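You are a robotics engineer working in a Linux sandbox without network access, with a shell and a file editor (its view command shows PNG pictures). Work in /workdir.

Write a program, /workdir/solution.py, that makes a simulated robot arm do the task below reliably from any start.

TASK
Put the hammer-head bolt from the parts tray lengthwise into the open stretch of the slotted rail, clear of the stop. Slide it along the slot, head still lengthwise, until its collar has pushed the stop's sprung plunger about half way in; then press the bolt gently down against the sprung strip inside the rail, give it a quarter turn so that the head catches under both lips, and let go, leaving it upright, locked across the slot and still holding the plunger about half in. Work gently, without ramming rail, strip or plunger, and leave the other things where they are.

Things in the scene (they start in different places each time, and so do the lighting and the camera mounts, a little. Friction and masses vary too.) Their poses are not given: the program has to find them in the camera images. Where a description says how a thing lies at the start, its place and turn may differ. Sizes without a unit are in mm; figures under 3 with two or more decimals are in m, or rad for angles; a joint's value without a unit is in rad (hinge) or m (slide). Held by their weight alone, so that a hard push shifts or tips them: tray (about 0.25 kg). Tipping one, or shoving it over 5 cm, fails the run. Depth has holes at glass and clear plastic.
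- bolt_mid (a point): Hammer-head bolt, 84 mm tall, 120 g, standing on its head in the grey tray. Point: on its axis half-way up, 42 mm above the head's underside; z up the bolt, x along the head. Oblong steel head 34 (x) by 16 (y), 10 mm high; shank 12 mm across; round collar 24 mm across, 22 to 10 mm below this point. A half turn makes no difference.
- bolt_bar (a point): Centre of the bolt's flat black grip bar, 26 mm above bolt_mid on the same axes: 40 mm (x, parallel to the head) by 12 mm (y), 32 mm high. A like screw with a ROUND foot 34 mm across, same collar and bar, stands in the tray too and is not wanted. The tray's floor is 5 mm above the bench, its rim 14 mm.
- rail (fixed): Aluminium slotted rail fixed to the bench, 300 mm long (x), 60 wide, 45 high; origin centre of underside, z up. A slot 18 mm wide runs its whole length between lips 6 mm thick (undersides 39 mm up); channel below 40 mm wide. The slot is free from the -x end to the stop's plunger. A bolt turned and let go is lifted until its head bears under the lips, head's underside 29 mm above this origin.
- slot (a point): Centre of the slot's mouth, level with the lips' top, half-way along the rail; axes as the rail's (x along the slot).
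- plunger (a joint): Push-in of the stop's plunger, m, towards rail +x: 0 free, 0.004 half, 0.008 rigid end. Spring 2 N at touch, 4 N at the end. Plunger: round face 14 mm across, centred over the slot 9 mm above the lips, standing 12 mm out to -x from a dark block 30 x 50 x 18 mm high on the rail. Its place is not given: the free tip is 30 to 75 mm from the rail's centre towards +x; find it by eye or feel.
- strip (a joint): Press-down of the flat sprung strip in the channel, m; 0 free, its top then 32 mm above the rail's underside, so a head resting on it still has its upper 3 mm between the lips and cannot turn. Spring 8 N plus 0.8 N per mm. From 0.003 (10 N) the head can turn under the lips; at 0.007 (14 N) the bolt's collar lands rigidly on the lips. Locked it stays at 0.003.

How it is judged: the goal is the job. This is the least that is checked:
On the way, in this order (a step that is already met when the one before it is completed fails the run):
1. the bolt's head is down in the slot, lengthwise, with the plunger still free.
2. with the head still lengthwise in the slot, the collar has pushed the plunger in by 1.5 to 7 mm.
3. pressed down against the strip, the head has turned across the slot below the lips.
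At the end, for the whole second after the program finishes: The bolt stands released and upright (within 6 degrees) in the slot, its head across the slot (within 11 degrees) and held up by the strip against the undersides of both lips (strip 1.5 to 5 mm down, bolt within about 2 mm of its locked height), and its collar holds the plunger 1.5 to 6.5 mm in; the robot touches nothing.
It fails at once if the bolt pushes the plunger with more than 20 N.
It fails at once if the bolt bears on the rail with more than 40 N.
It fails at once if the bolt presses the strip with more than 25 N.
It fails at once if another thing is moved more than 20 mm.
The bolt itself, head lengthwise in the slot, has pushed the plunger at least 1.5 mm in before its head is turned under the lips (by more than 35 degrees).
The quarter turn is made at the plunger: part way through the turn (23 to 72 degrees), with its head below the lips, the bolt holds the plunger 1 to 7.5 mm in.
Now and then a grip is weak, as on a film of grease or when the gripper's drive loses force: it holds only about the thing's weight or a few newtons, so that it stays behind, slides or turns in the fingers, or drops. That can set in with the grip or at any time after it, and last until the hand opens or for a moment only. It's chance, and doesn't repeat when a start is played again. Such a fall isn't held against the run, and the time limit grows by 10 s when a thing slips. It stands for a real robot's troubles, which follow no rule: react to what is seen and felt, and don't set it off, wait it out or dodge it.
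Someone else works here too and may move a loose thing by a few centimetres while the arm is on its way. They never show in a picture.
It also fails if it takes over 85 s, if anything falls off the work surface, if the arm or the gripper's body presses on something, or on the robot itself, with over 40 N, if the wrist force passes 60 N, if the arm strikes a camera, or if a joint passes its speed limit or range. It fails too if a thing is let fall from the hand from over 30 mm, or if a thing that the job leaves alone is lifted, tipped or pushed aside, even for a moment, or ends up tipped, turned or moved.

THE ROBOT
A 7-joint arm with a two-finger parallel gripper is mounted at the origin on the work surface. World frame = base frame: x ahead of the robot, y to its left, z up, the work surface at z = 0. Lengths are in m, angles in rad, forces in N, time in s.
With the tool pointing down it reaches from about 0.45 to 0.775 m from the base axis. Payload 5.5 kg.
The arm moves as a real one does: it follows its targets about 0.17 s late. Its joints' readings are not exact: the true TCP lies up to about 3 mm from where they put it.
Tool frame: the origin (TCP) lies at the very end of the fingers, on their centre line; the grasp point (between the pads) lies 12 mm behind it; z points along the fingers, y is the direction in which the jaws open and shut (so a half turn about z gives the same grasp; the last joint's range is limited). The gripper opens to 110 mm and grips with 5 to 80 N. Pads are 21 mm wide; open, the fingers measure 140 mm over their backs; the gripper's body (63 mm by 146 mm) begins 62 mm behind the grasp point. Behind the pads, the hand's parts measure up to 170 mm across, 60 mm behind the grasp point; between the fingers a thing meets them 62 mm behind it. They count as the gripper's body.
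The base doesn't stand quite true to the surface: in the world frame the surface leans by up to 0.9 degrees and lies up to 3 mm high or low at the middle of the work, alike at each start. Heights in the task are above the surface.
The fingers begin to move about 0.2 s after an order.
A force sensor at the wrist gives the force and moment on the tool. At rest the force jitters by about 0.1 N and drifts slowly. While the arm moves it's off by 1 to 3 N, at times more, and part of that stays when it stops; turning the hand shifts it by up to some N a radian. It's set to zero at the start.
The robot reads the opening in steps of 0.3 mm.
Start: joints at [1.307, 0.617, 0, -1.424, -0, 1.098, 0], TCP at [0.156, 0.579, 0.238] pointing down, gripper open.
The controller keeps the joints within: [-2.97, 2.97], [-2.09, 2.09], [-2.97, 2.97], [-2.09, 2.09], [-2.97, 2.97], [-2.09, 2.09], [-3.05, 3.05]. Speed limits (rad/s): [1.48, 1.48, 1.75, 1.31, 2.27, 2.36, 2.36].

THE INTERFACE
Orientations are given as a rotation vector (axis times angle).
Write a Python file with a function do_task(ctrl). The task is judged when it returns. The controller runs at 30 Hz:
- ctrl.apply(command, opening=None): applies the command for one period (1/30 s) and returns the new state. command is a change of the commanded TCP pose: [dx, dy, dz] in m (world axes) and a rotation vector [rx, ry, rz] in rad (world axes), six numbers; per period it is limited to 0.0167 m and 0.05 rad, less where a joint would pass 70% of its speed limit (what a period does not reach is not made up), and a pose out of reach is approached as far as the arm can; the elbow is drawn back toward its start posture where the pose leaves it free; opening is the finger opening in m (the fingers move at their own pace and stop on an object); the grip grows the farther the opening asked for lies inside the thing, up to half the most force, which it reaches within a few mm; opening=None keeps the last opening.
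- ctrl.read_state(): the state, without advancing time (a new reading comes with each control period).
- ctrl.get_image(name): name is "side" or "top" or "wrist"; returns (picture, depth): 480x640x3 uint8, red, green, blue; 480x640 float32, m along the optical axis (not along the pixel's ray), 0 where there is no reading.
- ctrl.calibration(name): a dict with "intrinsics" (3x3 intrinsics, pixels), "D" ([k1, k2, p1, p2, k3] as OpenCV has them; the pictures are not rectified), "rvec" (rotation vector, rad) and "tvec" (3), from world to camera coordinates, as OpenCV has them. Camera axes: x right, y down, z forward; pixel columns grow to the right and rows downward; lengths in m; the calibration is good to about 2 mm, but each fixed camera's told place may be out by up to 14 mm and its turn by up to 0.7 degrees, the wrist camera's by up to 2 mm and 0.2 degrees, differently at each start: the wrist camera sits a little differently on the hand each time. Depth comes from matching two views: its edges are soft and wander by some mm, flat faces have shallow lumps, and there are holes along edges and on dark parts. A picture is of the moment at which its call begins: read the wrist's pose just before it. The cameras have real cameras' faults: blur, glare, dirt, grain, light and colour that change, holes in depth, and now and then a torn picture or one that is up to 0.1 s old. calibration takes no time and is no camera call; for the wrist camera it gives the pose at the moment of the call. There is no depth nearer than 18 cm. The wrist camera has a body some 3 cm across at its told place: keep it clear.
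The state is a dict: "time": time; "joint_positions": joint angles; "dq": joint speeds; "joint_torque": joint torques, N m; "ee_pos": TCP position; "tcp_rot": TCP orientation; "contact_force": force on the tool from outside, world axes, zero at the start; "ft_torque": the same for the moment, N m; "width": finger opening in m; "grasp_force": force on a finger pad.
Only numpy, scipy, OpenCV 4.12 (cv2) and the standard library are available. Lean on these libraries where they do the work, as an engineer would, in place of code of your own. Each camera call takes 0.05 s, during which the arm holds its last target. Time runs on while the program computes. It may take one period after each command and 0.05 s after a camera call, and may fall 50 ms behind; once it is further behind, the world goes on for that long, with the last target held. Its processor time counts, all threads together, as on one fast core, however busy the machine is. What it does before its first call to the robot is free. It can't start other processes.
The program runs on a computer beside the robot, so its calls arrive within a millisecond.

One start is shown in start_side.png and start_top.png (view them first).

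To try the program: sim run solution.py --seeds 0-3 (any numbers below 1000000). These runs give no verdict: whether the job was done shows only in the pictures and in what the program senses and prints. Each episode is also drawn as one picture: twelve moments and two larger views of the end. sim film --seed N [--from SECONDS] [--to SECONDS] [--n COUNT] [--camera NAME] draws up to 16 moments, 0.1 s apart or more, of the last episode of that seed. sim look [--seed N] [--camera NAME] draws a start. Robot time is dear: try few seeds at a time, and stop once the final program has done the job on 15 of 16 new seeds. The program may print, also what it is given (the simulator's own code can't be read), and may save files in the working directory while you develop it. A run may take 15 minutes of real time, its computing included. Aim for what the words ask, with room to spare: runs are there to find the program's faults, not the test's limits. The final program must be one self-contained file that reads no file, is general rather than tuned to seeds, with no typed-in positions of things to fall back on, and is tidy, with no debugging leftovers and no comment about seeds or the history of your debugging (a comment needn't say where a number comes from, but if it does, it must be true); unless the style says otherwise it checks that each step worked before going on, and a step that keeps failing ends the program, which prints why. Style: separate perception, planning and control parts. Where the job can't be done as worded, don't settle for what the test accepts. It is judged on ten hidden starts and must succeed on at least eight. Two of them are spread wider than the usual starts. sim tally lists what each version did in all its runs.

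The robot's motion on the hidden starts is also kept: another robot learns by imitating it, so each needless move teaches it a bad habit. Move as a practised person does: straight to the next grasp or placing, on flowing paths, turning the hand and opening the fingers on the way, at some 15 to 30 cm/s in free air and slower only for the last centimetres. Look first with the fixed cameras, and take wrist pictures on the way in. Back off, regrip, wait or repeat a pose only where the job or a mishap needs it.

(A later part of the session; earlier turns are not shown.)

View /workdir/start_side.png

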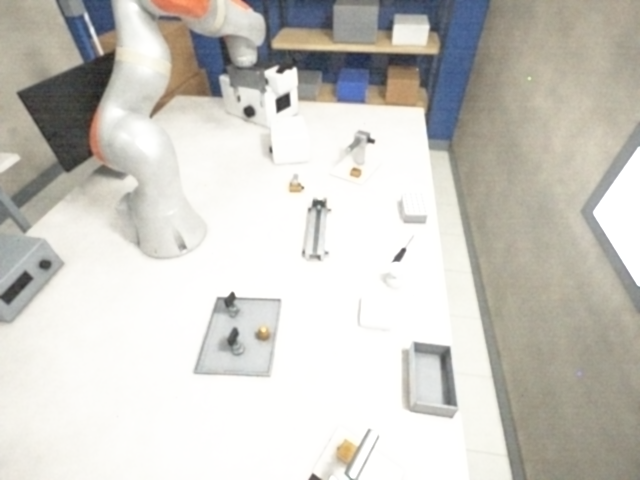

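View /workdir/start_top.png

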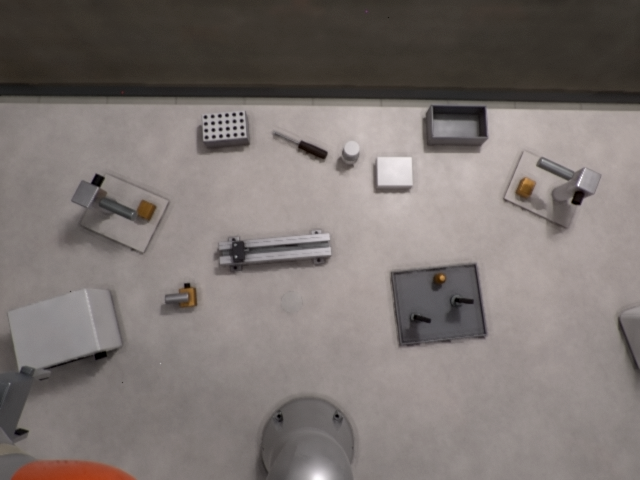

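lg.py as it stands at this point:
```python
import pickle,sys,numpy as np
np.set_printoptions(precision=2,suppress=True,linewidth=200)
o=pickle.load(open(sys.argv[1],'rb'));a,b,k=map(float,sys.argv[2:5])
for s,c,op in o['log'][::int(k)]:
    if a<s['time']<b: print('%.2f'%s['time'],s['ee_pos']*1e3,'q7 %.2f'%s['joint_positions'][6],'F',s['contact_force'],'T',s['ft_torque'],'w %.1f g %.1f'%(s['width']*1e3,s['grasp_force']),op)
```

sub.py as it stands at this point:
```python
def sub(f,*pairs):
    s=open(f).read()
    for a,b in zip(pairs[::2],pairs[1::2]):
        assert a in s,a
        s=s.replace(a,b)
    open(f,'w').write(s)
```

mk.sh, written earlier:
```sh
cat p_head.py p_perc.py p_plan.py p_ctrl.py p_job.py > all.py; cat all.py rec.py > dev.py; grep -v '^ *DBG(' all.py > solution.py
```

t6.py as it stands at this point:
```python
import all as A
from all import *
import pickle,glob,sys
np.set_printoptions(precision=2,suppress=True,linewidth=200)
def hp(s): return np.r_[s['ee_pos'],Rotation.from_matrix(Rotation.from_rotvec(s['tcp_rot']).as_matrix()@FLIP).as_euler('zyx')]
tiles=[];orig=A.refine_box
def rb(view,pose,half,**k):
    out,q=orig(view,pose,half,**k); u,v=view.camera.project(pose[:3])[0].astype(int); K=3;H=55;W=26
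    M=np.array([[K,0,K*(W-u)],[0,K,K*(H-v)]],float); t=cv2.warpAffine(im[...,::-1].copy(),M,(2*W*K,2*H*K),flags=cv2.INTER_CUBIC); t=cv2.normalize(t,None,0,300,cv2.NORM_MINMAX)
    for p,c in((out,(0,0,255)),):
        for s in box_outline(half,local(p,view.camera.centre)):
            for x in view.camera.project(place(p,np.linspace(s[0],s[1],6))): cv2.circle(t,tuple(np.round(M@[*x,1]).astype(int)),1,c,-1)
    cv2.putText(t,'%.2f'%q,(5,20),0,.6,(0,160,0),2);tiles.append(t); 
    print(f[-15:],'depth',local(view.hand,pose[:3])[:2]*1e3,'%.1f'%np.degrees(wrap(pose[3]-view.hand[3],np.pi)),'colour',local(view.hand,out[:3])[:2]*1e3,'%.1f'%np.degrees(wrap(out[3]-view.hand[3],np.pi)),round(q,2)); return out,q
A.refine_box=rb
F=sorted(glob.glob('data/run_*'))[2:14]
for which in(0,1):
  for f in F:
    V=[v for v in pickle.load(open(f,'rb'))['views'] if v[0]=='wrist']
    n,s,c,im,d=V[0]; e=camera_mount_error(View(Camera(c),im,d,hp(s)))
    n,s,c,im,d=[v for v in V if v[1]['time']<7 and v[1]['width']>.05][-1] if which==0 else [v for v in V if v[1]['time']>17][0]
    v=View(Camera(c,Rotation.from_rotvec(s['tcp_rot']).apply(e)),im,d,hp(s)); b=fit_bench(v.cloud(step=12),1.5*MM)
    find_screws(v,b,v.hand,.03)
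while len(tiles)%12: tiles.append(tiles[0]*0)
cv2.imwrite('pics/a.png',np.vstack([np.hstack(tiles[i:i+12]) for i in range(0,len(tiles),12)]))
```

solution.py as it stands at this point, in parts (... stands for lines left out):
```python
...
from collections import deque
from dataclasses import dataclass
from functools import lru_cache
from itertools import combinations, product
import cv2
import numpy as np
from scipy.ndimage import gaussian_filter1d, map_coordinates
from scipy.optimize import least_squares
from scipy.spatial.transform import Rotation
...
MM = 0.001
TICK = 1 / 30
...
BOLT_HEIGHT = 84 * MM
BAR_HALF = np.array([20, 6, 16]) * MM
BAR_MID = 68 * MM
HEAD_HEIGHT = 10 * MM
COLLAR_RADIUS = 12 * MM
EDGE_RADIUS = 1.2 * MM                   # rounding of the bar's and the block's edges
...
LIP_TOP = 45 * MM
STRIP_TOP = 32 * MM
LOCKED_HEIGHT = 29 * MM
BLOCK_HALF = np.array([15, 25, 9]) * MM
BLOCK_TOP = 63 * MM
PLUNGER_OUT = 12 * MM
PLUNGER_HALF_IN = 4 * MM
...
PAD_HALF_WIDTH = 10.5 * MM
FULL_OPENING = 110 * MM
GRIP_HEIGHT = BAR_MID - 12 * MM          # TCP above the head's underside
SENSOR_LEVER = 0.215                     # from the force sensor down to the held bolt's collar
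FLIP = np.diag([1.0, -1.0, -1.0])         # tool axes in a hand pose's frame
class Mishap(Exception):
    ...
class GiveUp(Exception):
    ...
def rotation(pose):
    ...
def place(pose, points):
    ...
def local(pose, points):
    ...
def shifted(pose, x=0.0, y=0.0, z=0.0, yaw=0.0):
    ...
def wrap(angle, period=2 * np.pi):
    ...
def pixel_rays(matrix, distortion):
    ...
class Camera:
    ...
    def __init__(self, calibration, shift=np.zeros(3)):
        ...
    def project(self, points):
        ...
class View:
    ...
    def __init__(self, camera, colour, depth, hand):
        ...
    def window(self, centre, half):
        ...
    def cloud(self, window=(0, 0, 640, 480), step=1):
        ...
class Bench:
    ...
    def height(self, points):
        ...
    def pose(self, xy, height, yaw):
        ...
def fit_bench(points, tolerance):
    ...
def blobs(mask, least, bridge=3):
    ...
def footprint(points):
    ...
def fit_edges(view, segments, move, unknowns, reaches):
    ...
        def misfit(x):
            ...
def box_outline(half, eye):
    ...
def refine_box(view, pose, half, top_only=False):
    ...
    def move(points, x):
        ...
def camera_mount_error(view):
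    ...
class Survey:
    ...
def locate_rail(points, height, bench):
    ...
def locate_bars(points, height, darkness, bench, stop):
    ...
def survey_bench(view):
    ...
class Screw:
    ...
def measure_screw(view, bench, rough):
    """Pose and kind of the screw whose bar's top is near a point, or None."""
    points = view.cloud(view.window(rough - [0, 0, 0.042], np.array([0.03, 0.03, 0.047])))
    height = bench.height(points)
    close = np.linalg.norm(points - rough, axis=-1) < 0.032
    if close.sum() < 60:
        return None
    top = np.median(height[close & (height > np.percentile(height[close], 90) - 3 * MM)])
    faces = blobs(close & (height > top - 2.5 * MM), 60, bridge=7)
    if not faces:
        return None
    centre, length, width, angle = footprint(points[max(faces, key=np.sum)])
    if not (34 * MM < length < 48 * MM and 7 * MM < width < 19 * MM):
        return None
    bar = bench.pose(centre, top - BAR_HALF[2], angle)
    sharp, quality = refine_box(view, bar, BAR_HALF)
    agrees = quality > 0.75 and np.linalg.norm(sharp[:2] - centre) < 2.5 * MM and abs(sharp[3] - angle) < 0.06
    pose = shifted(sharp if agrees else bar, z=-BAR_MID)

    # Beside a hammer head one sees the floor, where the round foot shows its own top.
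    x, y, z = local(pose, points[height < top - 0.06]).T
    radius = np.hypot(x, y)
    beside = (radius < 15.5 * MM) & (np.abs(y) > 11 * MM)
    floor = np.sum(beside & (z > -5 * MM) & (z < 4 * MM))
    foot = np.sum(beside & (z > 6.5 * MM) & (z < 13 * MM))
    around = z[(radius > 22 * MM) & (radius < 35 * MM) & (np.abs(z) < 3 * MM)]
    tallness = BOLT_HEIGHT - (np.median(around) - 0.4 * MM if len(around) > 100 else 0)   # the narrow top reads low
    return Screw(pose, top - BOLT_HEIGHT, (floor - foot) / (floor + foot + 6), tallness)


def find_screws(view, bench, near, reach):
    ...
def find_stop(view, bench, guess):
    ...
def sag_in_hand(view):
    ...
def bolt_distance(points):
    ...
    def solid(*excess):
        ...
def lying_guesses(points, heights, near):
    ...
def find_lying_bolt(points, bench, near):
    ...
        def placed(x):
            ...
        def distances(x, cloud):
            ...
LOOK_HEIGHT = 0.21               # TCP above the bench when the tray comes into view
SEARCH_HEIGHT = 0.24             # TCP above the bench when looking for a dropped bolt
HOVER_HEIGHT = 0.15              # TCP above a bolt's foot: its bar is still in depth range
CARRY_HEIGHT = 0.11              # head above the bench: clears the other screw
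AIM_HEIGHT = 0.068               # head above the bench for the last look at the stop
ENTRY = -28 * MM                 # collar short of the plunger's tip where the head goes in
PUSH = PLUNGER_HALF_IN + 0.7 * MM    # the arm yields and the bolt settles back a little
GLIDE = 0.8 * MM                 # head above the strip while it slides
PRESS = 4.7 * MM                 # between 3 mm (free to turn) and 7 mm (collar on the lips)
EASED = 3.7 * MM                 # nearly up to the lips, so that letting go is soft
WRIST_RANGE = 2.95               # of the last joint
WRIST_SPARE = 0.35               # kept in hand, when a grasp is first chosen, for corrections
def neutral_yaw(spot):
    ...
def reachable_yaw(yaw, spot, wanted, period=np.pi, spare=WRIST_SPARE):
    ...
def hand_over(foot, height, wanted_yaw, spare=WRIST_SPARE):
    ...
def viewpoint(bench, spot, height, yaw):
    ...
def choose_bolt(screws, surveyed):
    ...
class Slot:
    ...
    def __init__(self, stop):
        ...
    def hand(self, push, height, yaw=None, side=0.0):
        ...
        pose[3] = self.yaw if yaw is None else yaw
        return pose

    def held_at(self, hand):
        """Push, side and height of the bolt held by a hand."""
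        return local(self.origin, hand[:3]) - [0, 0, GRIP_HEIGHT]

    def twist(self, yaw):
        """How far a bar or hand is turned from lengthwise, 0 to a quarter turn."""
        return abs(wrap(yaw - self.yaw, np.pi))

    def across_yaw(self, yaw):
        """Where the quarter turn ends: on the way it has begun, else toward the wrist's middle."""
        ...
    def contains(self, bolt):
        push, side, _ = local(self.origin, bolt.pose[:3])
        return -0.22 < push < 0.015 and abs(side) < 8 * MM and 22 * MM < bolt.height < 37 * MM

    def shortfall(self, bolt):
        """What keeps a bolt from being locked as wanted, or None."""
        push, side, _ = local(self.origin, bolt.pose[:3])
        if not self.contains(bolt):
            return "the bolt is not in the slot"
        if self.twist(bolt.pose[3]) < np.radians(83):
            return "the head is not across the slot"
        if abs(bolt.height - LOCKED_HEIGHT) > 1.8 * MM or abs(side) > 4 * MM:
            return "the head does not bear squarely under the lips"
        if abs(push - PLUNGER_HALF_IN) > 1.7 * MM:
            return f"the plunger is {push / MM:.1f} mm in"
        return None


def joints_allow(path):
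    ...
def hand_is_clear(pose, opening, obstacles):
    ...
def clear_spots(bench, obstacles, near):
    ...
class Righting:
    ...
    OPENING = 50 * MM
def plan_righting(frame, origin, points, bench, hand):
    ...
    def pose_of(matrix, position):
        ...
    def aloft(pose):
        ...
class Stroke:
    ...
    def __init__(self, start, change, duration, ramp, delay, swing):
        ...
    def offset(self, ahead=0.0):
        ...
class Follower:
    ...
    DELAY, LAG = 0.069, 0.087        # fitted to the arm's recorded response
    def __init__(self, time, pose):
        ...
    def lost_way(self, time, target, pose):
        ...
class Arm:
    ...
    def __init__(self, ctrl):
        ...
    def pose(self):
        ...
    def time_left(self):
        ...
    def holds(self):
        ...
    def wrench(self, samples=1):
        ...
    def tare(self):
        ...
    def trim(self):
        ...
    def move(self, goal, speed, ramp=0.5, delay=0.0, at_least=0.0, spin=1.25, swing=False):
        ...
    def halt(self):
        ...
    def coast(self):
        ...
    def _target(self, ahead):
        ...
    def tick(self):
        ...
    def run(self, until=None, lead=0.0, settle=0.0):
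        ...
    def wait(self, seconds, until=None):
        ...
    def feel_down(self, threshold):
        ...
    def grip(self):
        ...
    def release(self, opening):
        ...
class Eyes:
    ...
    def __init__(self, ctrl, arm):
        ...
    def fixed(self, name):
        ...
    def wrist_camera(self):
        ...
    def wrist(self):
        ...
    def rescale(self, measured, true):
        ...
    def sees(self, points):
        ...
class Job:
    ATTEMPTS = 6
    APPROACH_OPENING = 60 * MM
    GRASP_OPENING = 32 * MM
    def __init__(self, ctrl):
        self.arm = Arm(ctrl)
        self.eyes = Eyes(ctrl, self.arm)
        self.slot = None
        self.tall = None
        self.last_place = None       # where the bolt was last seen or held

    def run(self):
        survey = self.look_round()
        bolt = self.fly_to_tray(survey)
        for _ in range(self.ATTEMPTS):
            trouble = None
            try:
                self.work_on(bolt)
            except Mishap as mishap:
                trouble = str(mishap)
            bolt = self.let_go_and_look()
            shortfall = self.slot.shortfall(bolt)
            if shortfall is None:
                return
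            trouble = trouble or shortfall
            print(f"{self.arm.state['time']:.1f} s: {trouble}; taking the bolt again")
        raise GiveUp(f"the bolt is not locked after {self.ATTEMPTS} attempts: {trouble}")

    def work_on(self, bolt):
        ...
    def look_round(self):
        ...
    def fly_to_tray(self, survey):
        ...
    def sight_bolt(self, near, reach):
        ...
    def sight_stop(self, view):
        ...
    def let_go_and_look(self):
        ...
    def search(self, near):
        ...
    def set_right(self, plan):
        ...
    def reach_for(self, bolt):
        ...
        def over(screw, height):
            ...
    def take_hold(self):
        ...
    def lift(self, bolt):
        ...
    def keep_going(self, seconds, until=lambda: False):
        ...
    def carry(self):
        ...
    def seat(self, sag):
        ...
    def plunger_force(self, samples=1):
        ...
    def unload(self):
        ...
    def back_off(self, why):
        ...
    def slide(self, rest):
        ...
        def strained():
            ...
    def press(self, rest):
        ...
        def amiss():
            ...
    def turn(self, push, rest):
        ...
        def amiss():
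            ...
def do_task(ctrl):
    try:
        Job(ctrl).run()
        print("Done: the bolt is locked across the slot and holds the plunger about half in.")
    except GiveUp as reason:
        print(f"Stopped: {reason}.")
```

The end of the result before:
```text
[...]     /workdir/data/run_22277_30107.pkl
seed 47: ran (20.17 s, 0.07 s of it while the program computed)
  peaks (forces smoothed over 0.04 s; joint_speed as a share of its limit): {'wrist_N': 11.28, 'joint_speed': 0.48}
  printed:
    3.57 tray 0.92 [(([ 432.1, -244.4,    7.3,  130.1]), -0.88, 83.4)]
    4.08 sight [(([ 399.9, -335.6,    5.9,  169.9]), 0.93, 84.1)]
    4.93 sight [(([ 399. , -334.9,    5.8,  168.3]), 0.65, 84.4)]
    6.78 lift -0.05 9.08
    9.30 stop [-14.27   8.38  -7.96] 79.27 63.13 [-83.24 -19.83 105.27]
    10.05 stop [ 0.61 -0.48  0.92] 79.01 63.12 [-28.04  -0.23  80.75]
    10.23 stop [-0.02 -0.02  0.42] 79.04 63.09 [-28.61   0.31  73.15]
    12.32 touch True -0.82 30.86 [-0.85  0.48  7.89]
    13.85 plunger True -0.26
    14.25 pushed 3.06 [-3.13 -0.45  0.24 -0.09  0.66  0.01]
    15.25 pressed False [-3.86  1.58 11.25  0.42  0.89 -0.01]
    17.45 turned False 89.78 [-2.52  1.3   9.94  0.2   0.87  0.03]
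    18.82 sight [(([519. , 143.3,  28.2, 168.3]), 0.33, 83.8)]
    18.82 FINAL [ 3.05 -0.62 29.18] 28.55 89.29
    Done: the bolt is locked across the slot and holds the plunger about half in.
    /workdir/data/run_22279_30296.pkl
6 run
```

```bash
cd /workdir; python3 lg.py data/run_22272_27928.pkl 18.5 21 5; python3 - <<'E'
s=open('t6.py').read()
a=s.index("F=sorted"); b=s.index("while len(tiles)")
s=s[:a]+'''for f in sorted(glob.glob('data/run_*'))[-45:]:
    V=[v for v in pickle.load(open(f,'rb'))['views'] if v[0]=='wrist']
    n,s,c,im,d=V[0]; e=camera_mount_error(View(Camera(c),im,d,hp(s)))
    for n,s,c,im,d in V:
        if s['time']>13 and .05<s['width']<.07 and abs(s['joint_positions'][6]+1.3)<.6:
            v=View(Camera(c,Rotation.from_rotvec(s['tcp_rot']).apply(e)),im,d,hp(s)); b=fit_bench(v.cloud(step=12),1.5*MM)
            find_screws(v,b,v.hand,.03)
'''+s[b:]
open('t12.py','w').write(s)
E
python3 t12.py
```

View /workdir/pics/a.png

```text
18.63 [673.12 187.18  88.07] q7 -1.36 F [0.22 0.08 0.04] T [0.   0.01 0.01] w 32.1 g 0.0 0.032
18.80 [673.17 187.19  87.17] q7 -1.36 F [ 0.09 -0.01  0.07] T [0.01 0.   0.  ] w 32.1 g 0.0 0.0
18.97 [673.32 187.21  87.07] q7 -1.36 F [ 1.97  0.18 -0.86] T [ 0.08 -0.42  0.02] w 11.8 g 39.9 0.0
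19.13 [673.43 187.26  87.14] q7 -1.36 F [ 1.96  0.53 -1.35] T [ 0.06 -0.44  0.02] w 11.8 g 16.9 0.0
19.30 [673.91 187.43  87.64] q7 -1.39 F [-0.03 -0.07 -0.32] T [-0.02  0.01 -0.01] w 12.1 g 4.6 0.0
19.47 [673.91 189.2   87.77] q7 -1.39 F [ 0.02 -0.69 -0.57] T [-0.02 -0.01  0.01] w 12.1 g 4.6 0.0
19.63 [673.59 192.43  87.76] q7 -1.39 F [-0.48  0.13  0.08] T [-0.01  0.02  0.  ] w 12.1 g 4.6 0.0
19.80 [673.33 194.94  87.74] q7 -1.38 F [ 0.16  0.08 -0.13] T [-0.    0.01 -0.01] w 12.1 g 4.6 0.0
19.97 [673.15 196.62  87.73] q7 -1.38 F [ 0.33 -0.02 -0.71] T [-0.    0.   -0.01] w 12.1 g 4.6 0.0
20.13 [673.   198.14  87.72] q7 -1.38 F [ 0.24 -0.62 -0.11] T [-0.03  0.01  0.02] w 12.1 g 4.6 0.0
20.30 [672.85 199.62  87.72] q7 -1.38 F [ 0.01 -0.52  0.01] T [-0.09  0.01  0.01] w 12.1 g 4.6 0.0
20.47 [672.71 201.06  87.71] q7 -1.38 F [ 0.35  0.02 -0.28] T [-0.06 -0.01  0.01] w 12.1 g 4.6 0.0
20.63 [672.63 201.81  87.71] q7 -1.37 F [ 0.48 -0.39 -0.11] T [-0.07 -0.02  0.01] w 12.1 g 4.6 0.0
20.80 [672.62 201.93  87.7 ] q7 -1.37 F [ 0.46 -0.54  0.11] T [-0.07 -0.02  0.01] w 12.1 g 4.6 0.0
20.97 [672.63 201.91  87.71] q7 -1.37 F [ 0.66 -0.23 -0.26] T [-0.04 -0.02  0.01] w 12.1 g 4.6 0.0
21028_12550.pkl depth [17.54  1.43] 86.9 colour [18.11  1.9 ] -89.6 1.0
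21028_12550.pkl depth [17.04  1.15] 88.4 colour [18.25  1.99] -89.5 0.97
21028_12551.pkl depth [14.98 -1.71] 88.5 colour [15.76 -1.07] -89.5 0.93
21028_12551.pkl depth [15.24 -2.12] 85.8 colour [16.03 -0.98] -89.6 0.93
_21699_4032.pkl depth [7.8  0.12] 0.3 colour [7.89 1.8 ] 3.4 0.62
_21699_4032.pkl depth [ 0.38 -0.2 ] 0.1 colour [0.97 1.81] 2.2 0.57
_21734_5208.pkl depth [22.23 -0.22] -0.2 colour [23.11 -0.39] -0.3 0.85
_21734_5208.pkl depth [-0.15 -0.19] 1.1 colour [ 0.25 -0.16] 0.0 0.99
_21769_6438.pkl depth [ 0.38 -0.23] -2.8 colour [0.59 0.14] -3.1 0.92
_21769_6438.pkl depth [-0.47 -0.24] 0.5 colour [ 0.19 -0.16] 0.2 0.9
_21804_7614.pkl depth [ 2.97 -0.24] 0.0 colour [ 3.22 -0.23] -0.7 0.93
_21804_7614.pkl depth [ 0.25 -0.38] 1.8 colour [ 0.11 -0.1 ] 0.1 0.93
21989_13286.pkl depth [ 3.38 -0.13] 0.1 colour [ 3.68 -0.24] -0.2 0.96
21989_13286.pkl depth [-0.3  -0.22] 1.8 colour [ 0.42 -0.09] 0.1 0.99
22023_15934.pkl depth [ 0.07 -0.4 ] 0.2 colour [0.07 1.2 ] 4.1 0.5
22023_15934.pkl depth [ 0.49 -0.16] -0.1 colour [0.43 1.49] 3.7 0.49
22024_15824.pkl depth [ 1.82 -0.75] 1.9 colour [3.42 1.11] 8.0 0.67
22024_15824.pkl depth [0.42 0.17] -0.9 colour [-0.96  1.91] -2.6 0.63
22131_22890.pkl depth [ 1.9  -0.29] 0.7 colour [1.15 1.62] 3.4 0.64
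22131_22890.pkl depth [-0.52 -0.06] -1.1 colour [-0.02  1.59] 4.8 0.72
22161_25551.pkl depth [-2.14  1.16] 0.7 colour [-1.28  1.88] -0.3 0.97
22161_25551.pkl depth [-0.5  -0.53] 1.0 colour [ 0.04 -0.37] 0.5 0.97
22272_27928.pkl depth [ 3.03 -0.35] -0.2 colour [3.91 1.48] 6.1 0.53
22272_27928.pkl depth [ 1.05 -0.14] 0.3 colour [ 2.39 -1.06] -1.8 0.75
22272_27928.pkl depth [ 2.39 -0.11] 0.7 colour [3.46 1.62] 7.3 0.53
22272_27928.pkl depth [ 0.52 -0.08] -0.7 colour [-0.66  1.84] -0.8 0.49
```

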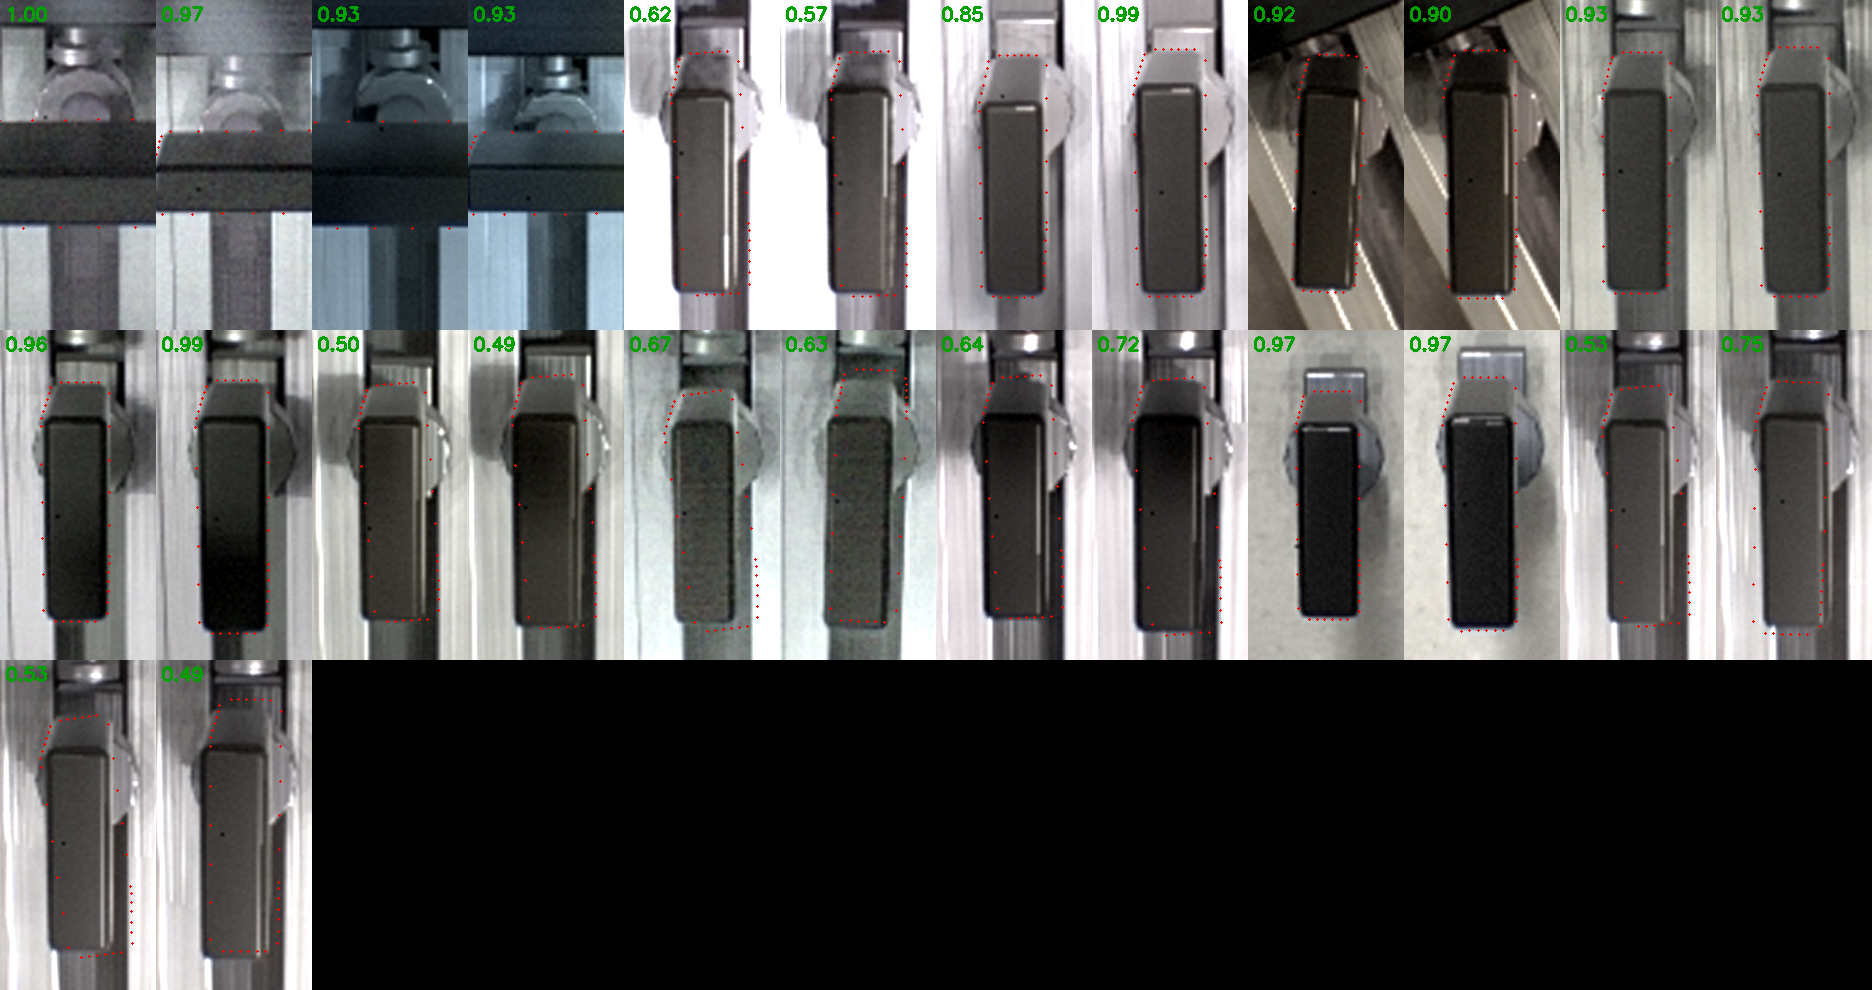

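```bash
cd /workdir; python3 - <<'E'
from sub import sub
sub('p_perc.py','quality > 0.75 and','quality > 0.82 and')
sub('p_job.py','''            if shortfall is None:
                return
''','''            if shortfall is None:
                return bolt
''','''    def run(self):
''','''    def run(self):
        """Do the job; returns the locked bolt as last seen."""
''','''        Job(ctrl).run()
        print("Done: the bolt is locked across the slot and holds the plunger about half in.")
''','''        job = Job(ctrl)
        bolt = job.run()
        print(f"Done: the head is locked {np.degrees(job.slot.twist(bolt.pose[3])):.0f} degrees across the slot, "
              f"{bolt.height / MM:.1f} mm up, with the plunger {job.slot.place_of(bolt)[0] / MM:.1f} mm in.")
''')
sub('p_plan.py','local(self.origin, bolt.pose[:3])','self.place_of(bolt)','    def twist(','''    def place_of(self, bolt):
        """Push, side and height of a bolt that was seen."""
        return local(self.origin, bolt.pose[:3])

    def twist(''')
E
sh mk.sh; awk 'length>120{print FILENAME": "FNR": "length}' solution.py; cat solution.py | head -470
```

```bash
cd /workdir; sed -n '470,830p' solution.py
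```

```bash
cd /workdir; sed -n '830,$p' solution.py
```

```text
solution.py: 280: 122
solution.py: 298: 126
solution.py: 599: 122
solution.py: 668: 122
solution.py: 685: 121
solution.py: 996: 123
solution.py: 1098: 123
"""Lock a hammer-head bolt in a slotted rail, against the stop's sprung plunger.

The file has four parts: perception (pictures to poses), planning (poses to hand
goals), control (smooth, guarded arm motion) and the job that strings them together.

A pose is the 6-vector [x, y, z, yaw, b, a]: a turn by yaw about z, followed by
leans b and a about the world's y and x axes. A hand pose with no lean points
straight down. Units are m, rad, N and s.
"""
from collections import deque
from dataclasses import dataclass
from functools import lru_cache
from itertools import combinations, product

import cv2
import numpy as np
from scipy.ndimage import gaussian_filter1d, map_coordinates
from scipy.optimize import least_squares
from scipy.spatial.transform import Rotation

cv2.setNumThreads(1)

MM = 0.001
TICK = 1 / 30

# Bolt; heights are above the head's underside.
BOLT_HEIGHT = 84 * MM
BAR_HALF = np.array([20, 6, 16]) * MM
BAR_MID = 68 * MM
HEAD_HEIGHT = 10 * MM
COLLAR_RADIUS = 12 * MM
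EDGE_RADIUS = 1.2 * MM                   # rounding of the bar's and the block's edges

# Rail; heights are above the bench.
LIP_TOP = 45 * MM
STRIP_TOP = 32 * MM
LOCKED_HEIGHT = 29 * MM
BLOCK_HALF = np.array([15, 25, 9]) * MM
BLOCK_TOP = 63 * MM
PLUNGER_OUT = 12 * MM
PLUNGER_HALF_IN = 4 * MM

# Hand.
PAD_HALF_WIDTH = 10.5 * MM
FULL_OPENING = 110 * MM
GRIP_HEIGHT = BAR_MID - 12 * MM          # TCP above the head's underside
SENSOR_LEVER = 0.215                     # from the force sensor down to the held bolt's collar
FLIP = np.diag([1.0, -1.0, -1.0])         # tool axes in a hand pose's frame


class Mishap(Exception):
    """A step did not work, but the job can go on from where the bolt now is."""


class GiveUp(Exception):
    """The job cannot go on; the message says why."""


def rotation(pose):
    return Rotation.from_euler("zyx", pose[3:]).as_matrix()


def place(pose, points):
    """Points given in a pose's own frame, in the world."""
    return points @ rotation(pose).T + pose[:3]


def local(pose, points):
    """World points in a pose's own frame."""
    return (points - pose[:3]) @ rotation(pose)


def shifted(pose, x=0.0, y=0.0, z=0.0, yaw=0.0):
    """A pose moved along its own axes and turned about its own z."""
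    return np.r_[place(pose, [x, y, z]), pose[3] + yaw, pose[4:]]


def wrap(angle, period=2 * np.pi):
    return (angle + period / 2) % period - period / 2


# --------------------------------------------------------------------------------------
# Perception
# --------------------------------------------------------------------------------------

@lru_cache
def pixel_rays(matrix, distortion):
    """For each pixel, its direction in the camera's frame at unit depth."""
    rows, cols = np.mgrid[:480, :640].astype(np.float32)
    flat = cv2.undistortPoints(np.dstack([cols, rows]).reshape(-1, 1, 2), np.reshape(matrix, (3, 3)),
                               np.array(distortion))
    return np.dstack([flat.reshape(480, 640, 2), np.ones((480, 640), np.float32)])


class Camera:
    """A lens at a known place in the world."""

    def __init__(self, calibration, shift=np.zeros(3)):
        self.matrix = np.asarray(calibration["intrinsics"], float)
        self.distortion = np.asarray(calibration["D"], float)
        self.rot = Rotation.from_rotvec(calibration["rvec"]).as_matrix()
        self.centre = shift - self.rot.T @ calibration["tvec"]
        self.rays = pixel_rays(tuple(self.matrix.flat), tuple(self.distortion))

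    def project(self, points):
        seen = (np.reshape(points, (-1, 3)) - self.centre) @ self.rot.T
        return cv2.projectPoints(seen, np.zeros(3), np.zeros(3), self.matrix, self.distortion)[0][:, 0]


class View:
    """One colour and depth picture, with the camera and hand pose it was taken from."""

    def __init__(self, camera, colour, depth, hand):
        self.camera, self.depth, self.hand = camera, depth, hand
        self.grey = cv2.medianBlur(np.ascontiguousarray(colour[..., 1]), 3).astype(np.float32)

    def window(self, centre, half):
        """Pixel bounds (left, top, right, bottom) of an upright box in the world."""
        pixels = self.camera.project(centre + np.array(list(product((-1, 1), repeat=3))) * half)
        return np.clip([pixels.min(0), pixels.max(0)], 0, [640, 480]).astype(int).ravel()

    def cloud(self, window=(0, 0, 640, 480), step=1):
        """World points of a window as an image, NaN where there is no depth."""
        left, top, right, bottom = window
        part = np.s_[top:bottom:step, left:right:step]
        depth = self.depth[part]
        if depth.size == 0:
            return np.full((1, 1, 3), np.nan)
        seen = self.camera.rays[part] * np.where(depth > 0, depth, np.nan)[..., None]
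        return (seen.reshape(-1, 3) @ self.camera.rot + self.camera.centre).reshape(seen.shape)


@dataclass
class Bench:
    """The work surface, z = slope . (x, y) + offset."""
    slope: np.ndarray
    offset: float

    def height(self, points):
        return points[..., 2] - points[..., :2] @ self.slope - self.offset

    def pose(self, xy, height, yaw):
        """A pose square to the surface."""
        return np.r_[xy, xy @ self.slope + self.offset + height, yaw, -self.slope[0], self.slope[1]]


def fit_bench(points, tolerance):
    """The lowest large plane among the points near z = 0."""
    points = points[np.abs(points[..., 2]) < 0.04]
    if len(points) < 150:
        return None
    design = np.c_[points[:, :2], np.ones(len(points))]
    rng = np.random.default_rng(0)
    trios = rng.integers(len(points), size=(80, 3))
    planes = (np.linalg.pinv(design[trios]) @ points[trios, 2:])[..., 0]
    errors = points[:, 2] - planes @ design.T
    scores = (np.abs(errors) < tolerance).sum(1) - 3 * (errors < -2 * tolerance).sum(1)
    plane = planes[scores.argmax()]
    for _ in range(3):
        near = np.abs(points[:, 2] - design @ plane) < tolerance
        plane = np.linalg.lstsq(design[near], points[near, 2], rcond=None)[0]
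    return Bench(plane[:2], plane[2])


def blobs(mask, least, bridge=3):
    """Masks of the connected patches that have at least so many pixels; small gaps are bridged."""
    joined = cv2.morphologyEx(mask.astype(np.uint8), cv2.MORPH_CLOSE, np.ones((bridge, bridge), np.uint8))
    count, labels, stats, _ = cv2.connectedComponentsWithStats(joined)
    return [(labels == i) & mask for i in range(1, count) if stats[i, cv2.CC_STAT_AREA] >= least]


def footprint(points):
    """Centre, length, width and direction of the tightest rectangle round the points."""
    centre, (length, width), angle = cv2.minAreaRect((points[:, :2] / MM).astype(np.float32))
    if length < width:
        length, width, angle = width, length, angle + 90
    return np.array(centre) * MM, length * MM, width * MM, np.radians(angle)


def fit_edges(view, segments, move, unknowns, reaches):
    """Fit a dark model to its outline in the picture.

    segments are (start, end, outward direction) in the model; move(points, x) puts model
    points in the world for the unknowns x, which are scaled to about a millimetre of
    motion. Returns x and, for each segment, the share of it that lies on a clear edge.
    """
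    samples = 12
    model = np.vstack([np.linspace(start, end, samples) for start, end, _ in segments])
    outward = np.repeat([segment[2] for segment in segments], samples, axis=0)
    index = np.arange(len(model))
    x = np.zeros(unknowns)
    for reach in reaches:
        pixels = view.camera.project(move(model, x))
        ends = pixels.reshape(-1, samples, 2)
        normal = np.repeat((ends[:, -1] - ends[:, 0])[:, ::-1] * [1, -1], samples, axis=0)
        normal /= np.linalg.norm(normal, axis=1, keepdims=True)
        outside = view.camera.project(move(model + outward * MM, x)) - pixels
        normal *= np.sign((outside * normal).sum(1, keepdims=True))

        steps = np.arange(-reach, reach + 0.1, 0.25)
        probes = pixels[:, None] + steps[:, None] * normal[:, None]
        profile = map_coordinates(view.grey, [probes[..., 1], probes[..., 0]], order=1, mode="nearest")
        rise = 4 * gaussian_filter1d(profile, 3, axis=1, order=1, mode="nearest")
        best = (rise / np.sqrt(profile.mean(1, keepdims=True) + profile + 10)).argmax(1)
        best = np.array([max(k - 2, 0) + r[max(k - 2, 0):k + 3].argmax() for k, r in zip(best, rise)])
        clear = rise[index, best] > 2.5
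        found = probes[index, best]

        def misfit(x):
            return ((view.camera.project(move(model, x)) - found) * normal).sum(1)

        now = misfit(x)
        slopes = np.column_stack([misfit(x + axis) - now for axis in np.eye(unknowns)])
        system = np.vstack([slopes[clear], 0.05 * np.eye(unknowns)])
        start = np.r_[now[clear], 0.05 * x]
        change = least_squares(lambda d: start + system @ d, np.zeros(unknowns), lambda d: system,
                               loss="soft_l1", f_scale=0.4, xtol=0.02, max_nfev=15).x
        x = x + change
    on_edge = clear & (np.abs(now + slopes @ change) < 1.3)
    return x, on_edge.reshape(-1, samples).mean(1)


def box_outline(half, eye):
    """The silhouette of a box with rounded edges, from an eye given in the box's frame."""
    core = half - EDGE_RADIUS
    segments = []
    for along, i, j in ((0, 1, 2), (1, 2, 0), (2, 0, 1)):
        for side_i, side_j in product((-1, 1), repeat=2):
            if (side_i * eye[i] > core[i]) != (side_j * eye[j] > core[j]):
                middle, run = np.zeros(3), np.zeros(3)
                middle[[i, j]] = side_i * core[i], side_j * core[j]
                run[along] = core[along] - MM
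                outward = np.cross(run, eye - middle)
                outward *= np.sign(outward @ middle) / np.linalg.norm(outward)
                middle += EDGE_RADIUS * outward
                segments.append((middle - run, middle + run, outward))
    return segments


def refine_box(view, pose, half, top_only=False):
    """Sharpen x, y and yaw of a dark box from its outline; also tells how well it fits."""
    frame = rotation(pose)
    segments = [s for s in box_outline(half, local(pose, view.camera.centre))
                if np.ptp(view.camera.project(place(pose, np.array(s[:2]))), axis=0).max() > 8
                and (not top_only or min(s[0][2], s[1][2]) > 0)]

    def move(points, x):
        turn = cv2.Rodrigues(np.array([0, 0, x[2] * 0.05]))[0]
        swollen = points * (1 + x[3] * 0.3 * MM / half)       # blur and glare fatten or thin it
        return (swollen @ turn.T + [x[0] * MM, x[1] * MM, 0]) @ frame.T + pose[:3]

    x, shares = fit_edges(view, segments, move, 4, (5, 3))
    return shifted(pose, x[0] * MM, x[1] * MM, yaw=x[2] * 0.05), shares.mean()


def camera_mount_error(view):
    """Where the wrist camera sits, less where it is told to (tool axes), from the open pads."""
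    w, h = FULL_OPENING / 2, PAD_HALF_WIDTH
    edges = np.array([[(-8 * MM, w, 0), (8 * MM, w, 0), (0, -1, 0)],
                      [(h, w, -3 * MM), (h, w, -18 * MM), (1, 0, 0)],
                      [(-h, w + MM, 0), (-h, w + 10 * MM, 0), (-1, 0, 0)]])
    tool = rotation(view.hand) @ FLIP
    x, shares = fit_edges(view, np.vstack([edges, edges * [1, -1, 1]]),
                          lambda points, x: (points - x * MM) @ tool.T + view.hand[:3], 3, (9, 4))
    return x * MM if shares.mean() > 0.6 and np.abs(x).max() < 3.5 else None


@dataclass
class Survey:
    """What the top camera shows; places are good to a centimetre or two."""
    bench: Bench
    stop: np.ndarray      # pose on the bench under the stop block's centre, x along the rail's +x
    tall: np.ndarray      # points of the things that a leaning hand could meet
    screws: list          # foot poses of the things that have a grip bar


def locate_rail(points, height, bench):
    """The stop's pose, from the long blob of the rail's height and the step on it; or None."""
    for lowest, trim in ((28 * MM, 1), (34 * MM, 5), (30 * MM, 11)):      # trimming parts it from neighbours
        band = cv2.morphologyEx(((height > lowest) & (height < 0.072)).astype(np.uint8), cv2.MORPH_CLOSE, np.ones((5, 5)))
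        band = cv2.morphologyEx(band, cv2.MORPH_OPEN, cv2.getStructuringElement(cv2.MORPH_ELLIPSE, (trim, trim)))
        for blob in blobs((band > 0) & (height > lowest), 1000):
            centre, length, width, angle = footprint(points[blob])
            if 0.275 < length < 0.325 and 0.05 < width < 0.085:
                axis = np.array([np.cos(angle), np.sin(angle)])
                along = np.median((points[blob][np.argsort(height[blob])[-120:], :2] - centre) @ axis)
                return bench.pose(centre + along * axis, 0, angle + np.pi * (along < 0))
    return None


def locate_bars(points, height, darkness, bench, stop):
    """Foot poses under the (at most two) small dark things of a screw's height."""
    found = []
    for blob in blobs(height > 0.052, 8):
        top = np.percentile(height[blob], 90)
        centre, length, width, _ = footprint(points[blob])
        dark = np.percentile(darkness[blob], 30)
        if length < 0.065 and width < 0.04 and 0.062 < top < 0.1 and dark < 0.75 and np.linalg.norm(centre - stop[:2]) > 0.06:
            centre, _, _, angle = footprint(points[blob & (height > top - 15 * MM)])
            found.append((dark, bench.pose(centre, 5 * MM, angle)))
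    feet = [foot for _, foot in sorted(found, key=lambda item: item[0])]
    pairs = [[one, other] for one, other in combinations(feet, 2) if 0.035 < np.linalg.norm((one - other)[:2]) < 0.22]
    return pairs[0] if pairs else feet[:1]


def survey_bench(view):
    """The layout from a top picture, or None if the rail or the screws are not found."""
    points = view.cloud((20, 60, 620, 440))
    grey = view.grey[60:440, 20:620]
    radius = np.hypot(points[..., 0], points[..., 1])
    points[(radius < 0.25) | (radius > 0.92)] = np.nan
    bench = fit_bench(points[::9, ::9], 5 * MM)
    if bench is None:
        return None
    height = bench.height(points)
    stop = locate_rail(points, height, bench)
    if stop is None:
        return None
    screws = locate_bars(points, height, grey / np.median(grey[np.abs(height) < 5 * MM]), bench, stop)
    return Survey(bench, stop, points[(height > 0.05) & (height < 0.2)], screws) if screws else None


@dataclass
class Screw:
    """An upright thing with a grip bar, as the wrist camera shows it."""
    pose: np.ndarray      # of the foot's underside, x along the bar
    height: float         # of the foot's underside above the bench
    oblong: float         # evidence for the hammer head: +1 sure, -1 surely round, 0 unseen
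    tallness: float       # from the floor beside it to its top, as the depth has it


def measure_screw(view, bench, rough):
    """Pose and kind of the screw whose bar's top is near a point, or None."""
    points = view.cloud(view.window(rough - [0, 0, 0.042], np.array([0.03, 0.03, 0.047])))
    height = bench.height(points)
    close = np.linalg.norm(points - rough, axis=-1) < 0.032
    if close.sum() < 60:
        return None
    top = np.median(height[close & (height > np.percentile(height[close], 90) - 3 * MM)])
    faces = blobs(close & (height > top - 2.5 * MM), 60, bridge=7)
    if not faces:
        return None
    centre, length, width, angle = footprint(points[max(faces, key=np.sum)])
    if not (34 * MM < length < 48 * MM and 7 * MM < width < 19 * MM):
        return None
    bar = bench.pose(centre, top - BAR_HALF[2], angle)
    sharp, quality = refine_box(view, bar, BAR_HALF)
    agrees = quality > 0.82 and np.linalg.norm(sharp[:2] - centre) < 2.5 * MM and abs(sharp[3] - angle) < 0.06
    pose = shifted(sharp if agrees else bar, z=-BAR_MID)

    # Beside a hammer head one sees the floor, where the round foot shows its own top.
    x, y, z = local(pose, points[height < top - 0.06]).T
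    radius = np.hypot(x, y)
    beside = (radius < 15.5 * MM) & (np.abs(y) > 11 * MM)
    floor = np.sum(beside & (z > -5 * MM) & (z < 4 * MM))
    foot = np.sum(beside & (z > 6.5 * MM) & (z < 13 * MM))
    around = z[(radius > 22 * MM) & (radius < 35 * MM) & (np.abs(z) < 3 * MM)]
    tallness = BOLT_HEIGHT - (np.median(around) - 0.4 * MM if len(around) > 100 else 0)   # the narrow top reads low
    return Screw(pose, top - BOLT_HEIGHT, (floor - foot) / (floor + foot + 6), tallness)


def find_screws(view, bench, near, reach):
    """The upright screws within reach of a place."""
    points = view.cloud(view.window(np.r_[near[:2], 0.1], np.array([reach + 0.02, reach + 0.02, 0.03])), step=3)
    height = bench.height(points)
    screws = []
    for blob in blobs((height > 0.075) & (height < 0.145), 10):
        crown = points[blob & (height > np.percentile(height[blob], 90) - 4 * MM)]
        centre, length, _, _ = footprint(crown)
        if length < 0.06 and np.linalg.norm(centre - near[:2]) < reach:
            screws.append(measure_screw(view, bench, np.r_[centre, np.median(crown[:, 2])]))
    return [screw for screw in screws if screw is not None]


def find_stop(view, bench, guess):
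    """The pose on the bench under the stop block's centre and the block's height, or None."""
    points = view.cloud(view.window(guess[:3] + [0, 0, 0.055], np.array([0.06, 0.06, 0.015])))
    height = bench.height(points)
    for blob in blobs(np.abs(height - BLOCK_TOP) < 5 * MM, 600, bridge=5):
        y = local(guess, points[blob])[:, 1]
        middle = np.mean(np.percentile(y, [2, 98]))
        wings = np.abs(y - middle) > 10 * MM          # leaves out the plunger
        if wings.sum() < 200:
            continue
        centre, length, width, angle = footprint(points[blob][wings])
        if 44 * MM < length < 58 * MM and 24 * MM < width < 38 * MM:
            top = np.median(height[blob])
            yaw = guess[3] + wrap(angle + np.pi / 2 - guess[3], np.pi)
            rough = bench.pose(centre, top - BLOCK_HALF[2], yaw)
            block, quality = refine_box(view, rough, BLOCK_HALF, top_only=True)    # its sides mirror the lips
            if quality < 0.55:
                block = bench.pose(centre, top - BLOCK_HALF[2], guess[3])
            return shifted(block, z=BLOCK_HALF[2] - BLOCK_TOP), top
    return None


def sag_in_hand(view):
    """How far the held bolt has slid down, from the depth of its head's near end."""
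    level = HEAD_HEIGHT - GRIP_HEIGHT
    end = place(view.hand, np.array([-13 * MM, 0, level]))
    points = view.cloud(view.window(end, np.array([2.5, 2.5, 0]) * MM)).reshape(-1, 3)
    points = points[np.isfinite(points[:, 2])]
    return level - np.median(local(view.hand, points)[:, 2]) if len(points) > 15 else 0.0


def bolt_distance(points):
    """Signed distance to the bolt's surface of points given in its own frame."""
    def solid(*excess):
        excess = np.array(excess)
        return np.linalg.norm(np.maximum(excess, 0), axis=0) + np.minimum(excess.max(0), 0)

    x, y, z = points.T / MM
    radius = np.hypot(x, y)
    head = solid(abs(x) - 17, abs(y) - 8, abs(z - 5) - 5)
    shank = solid(radius - 6, abs(z - 31) - 26)
    collar = solid(radius - 12, abs(z - 26) - 6)
    bar = solid(abs(x) - 20, abs(y) - 6, abs(z - 68) - 16)
    return np.min([head, shank, collar, bar], axis=0) * MM


def lying_guesses(points, heights, near):
    """Where and which way the bolt's outline best matches the low things: (score, xy, yaw), best first."""
    cell, size, half = 2 * MM, 200, 28
    corner = near[:2] - cell * size / 2
    edges = [corner[i] + cell * np.arange(size + 1) for i in (0, 1)]
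    seen = np.histogram2d(*points[:, :2].T, edges)[0]
    low = np.histogram2d(*points[:, :2].T, edges, weights=(heights > 9 * MM) & (heights < 40 * MM))[0]
    share = np.where(seen > 0, low / np.maximum(seen, 1), 0.4).astype(np.float32)
    u, v = np.mgrid[-half:half + 1, -half:half + 1].reshape(2, -1) * cell
    guesses = []
    for yaw in np.radians(np.arange(0, 360, 7.5)):
        along, across = u * np.cos(yaw) + v * np.sin(yaw), v * np.cos(yaw) - u * np.sin(yaw)
        distance = bolt_distance(np.c_[across, 0 * u, along + BOLT_HEIGHT / 2])
        inside, ring = distance < 0, (distance > 2 * MM) & (distance < 8 * MM)
        template = (inside / inside.sum() - ring / ring.sum()).reshape(2 * half + 1, -1).astype(np.float32)
        _, score, _, (j, i) = cv2.minMaxLoc(cv2.matchTemplate(share, template, cv2.TM_CCORR))
        guesses.append((score, corner + cell * (np.array([i, j]) + half + 0.5), yaw))
    return sorted(guesses, key=lambda guess: -guess[0])


def find_lying_bolt(points, bench, near):
    """Frame and origin of the bolt lying on its broad side among the points, or None."""
    heights = bench.height(points)
    raised = points[(heights > 8 * MM) & (heights < 40 * MM)]
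    for score, xy, yaw in lying_guesses(points, heights, near)[:5]:
        if score < 0.5:
            break
        dip = 0.11                                       # it rests on its collar and its bar's end
        axis = np.array([np.cos(yaw) * np.cos(dip), np.sin(yaw) * np.cos(dip), -np.sin(dip)])
        across = np.array([-np.sin(yaw), np.cos(yaw), 0])
        frame = np.column_stack([across, np.cross(axis, across), axis])
        middle = bench.pose(xy, 12 * MM, 0)[:3]
        nearby = raised[np.linalg.norm(raised - middle, axis=1) < 0.06]

        def placed(x):
            turned = Rotation.from_rotvec(x[3:] * 0.03).as_matrix() @ frame
            return turned, middle + x[:3] * MM - turned[:, 2] * BOLT_HEIGHT / 2

        def distances(x, cloud):
            turned, origin = placed(x)
            return bolt_distance((cloud - origin) @ turned) / MM

        x = np.zeros(6)
        for reach in (5, 2.5):
            cloud = nearby[distances(x, nearby) < reach]
            if len(cloud) < 150:
                break
            x = least_squares(distances, x, args=(cloud,), loss="cauchy", f_scale=1.0, max_nfev=40).x
        else:
            frame, origin = placed(x)
```

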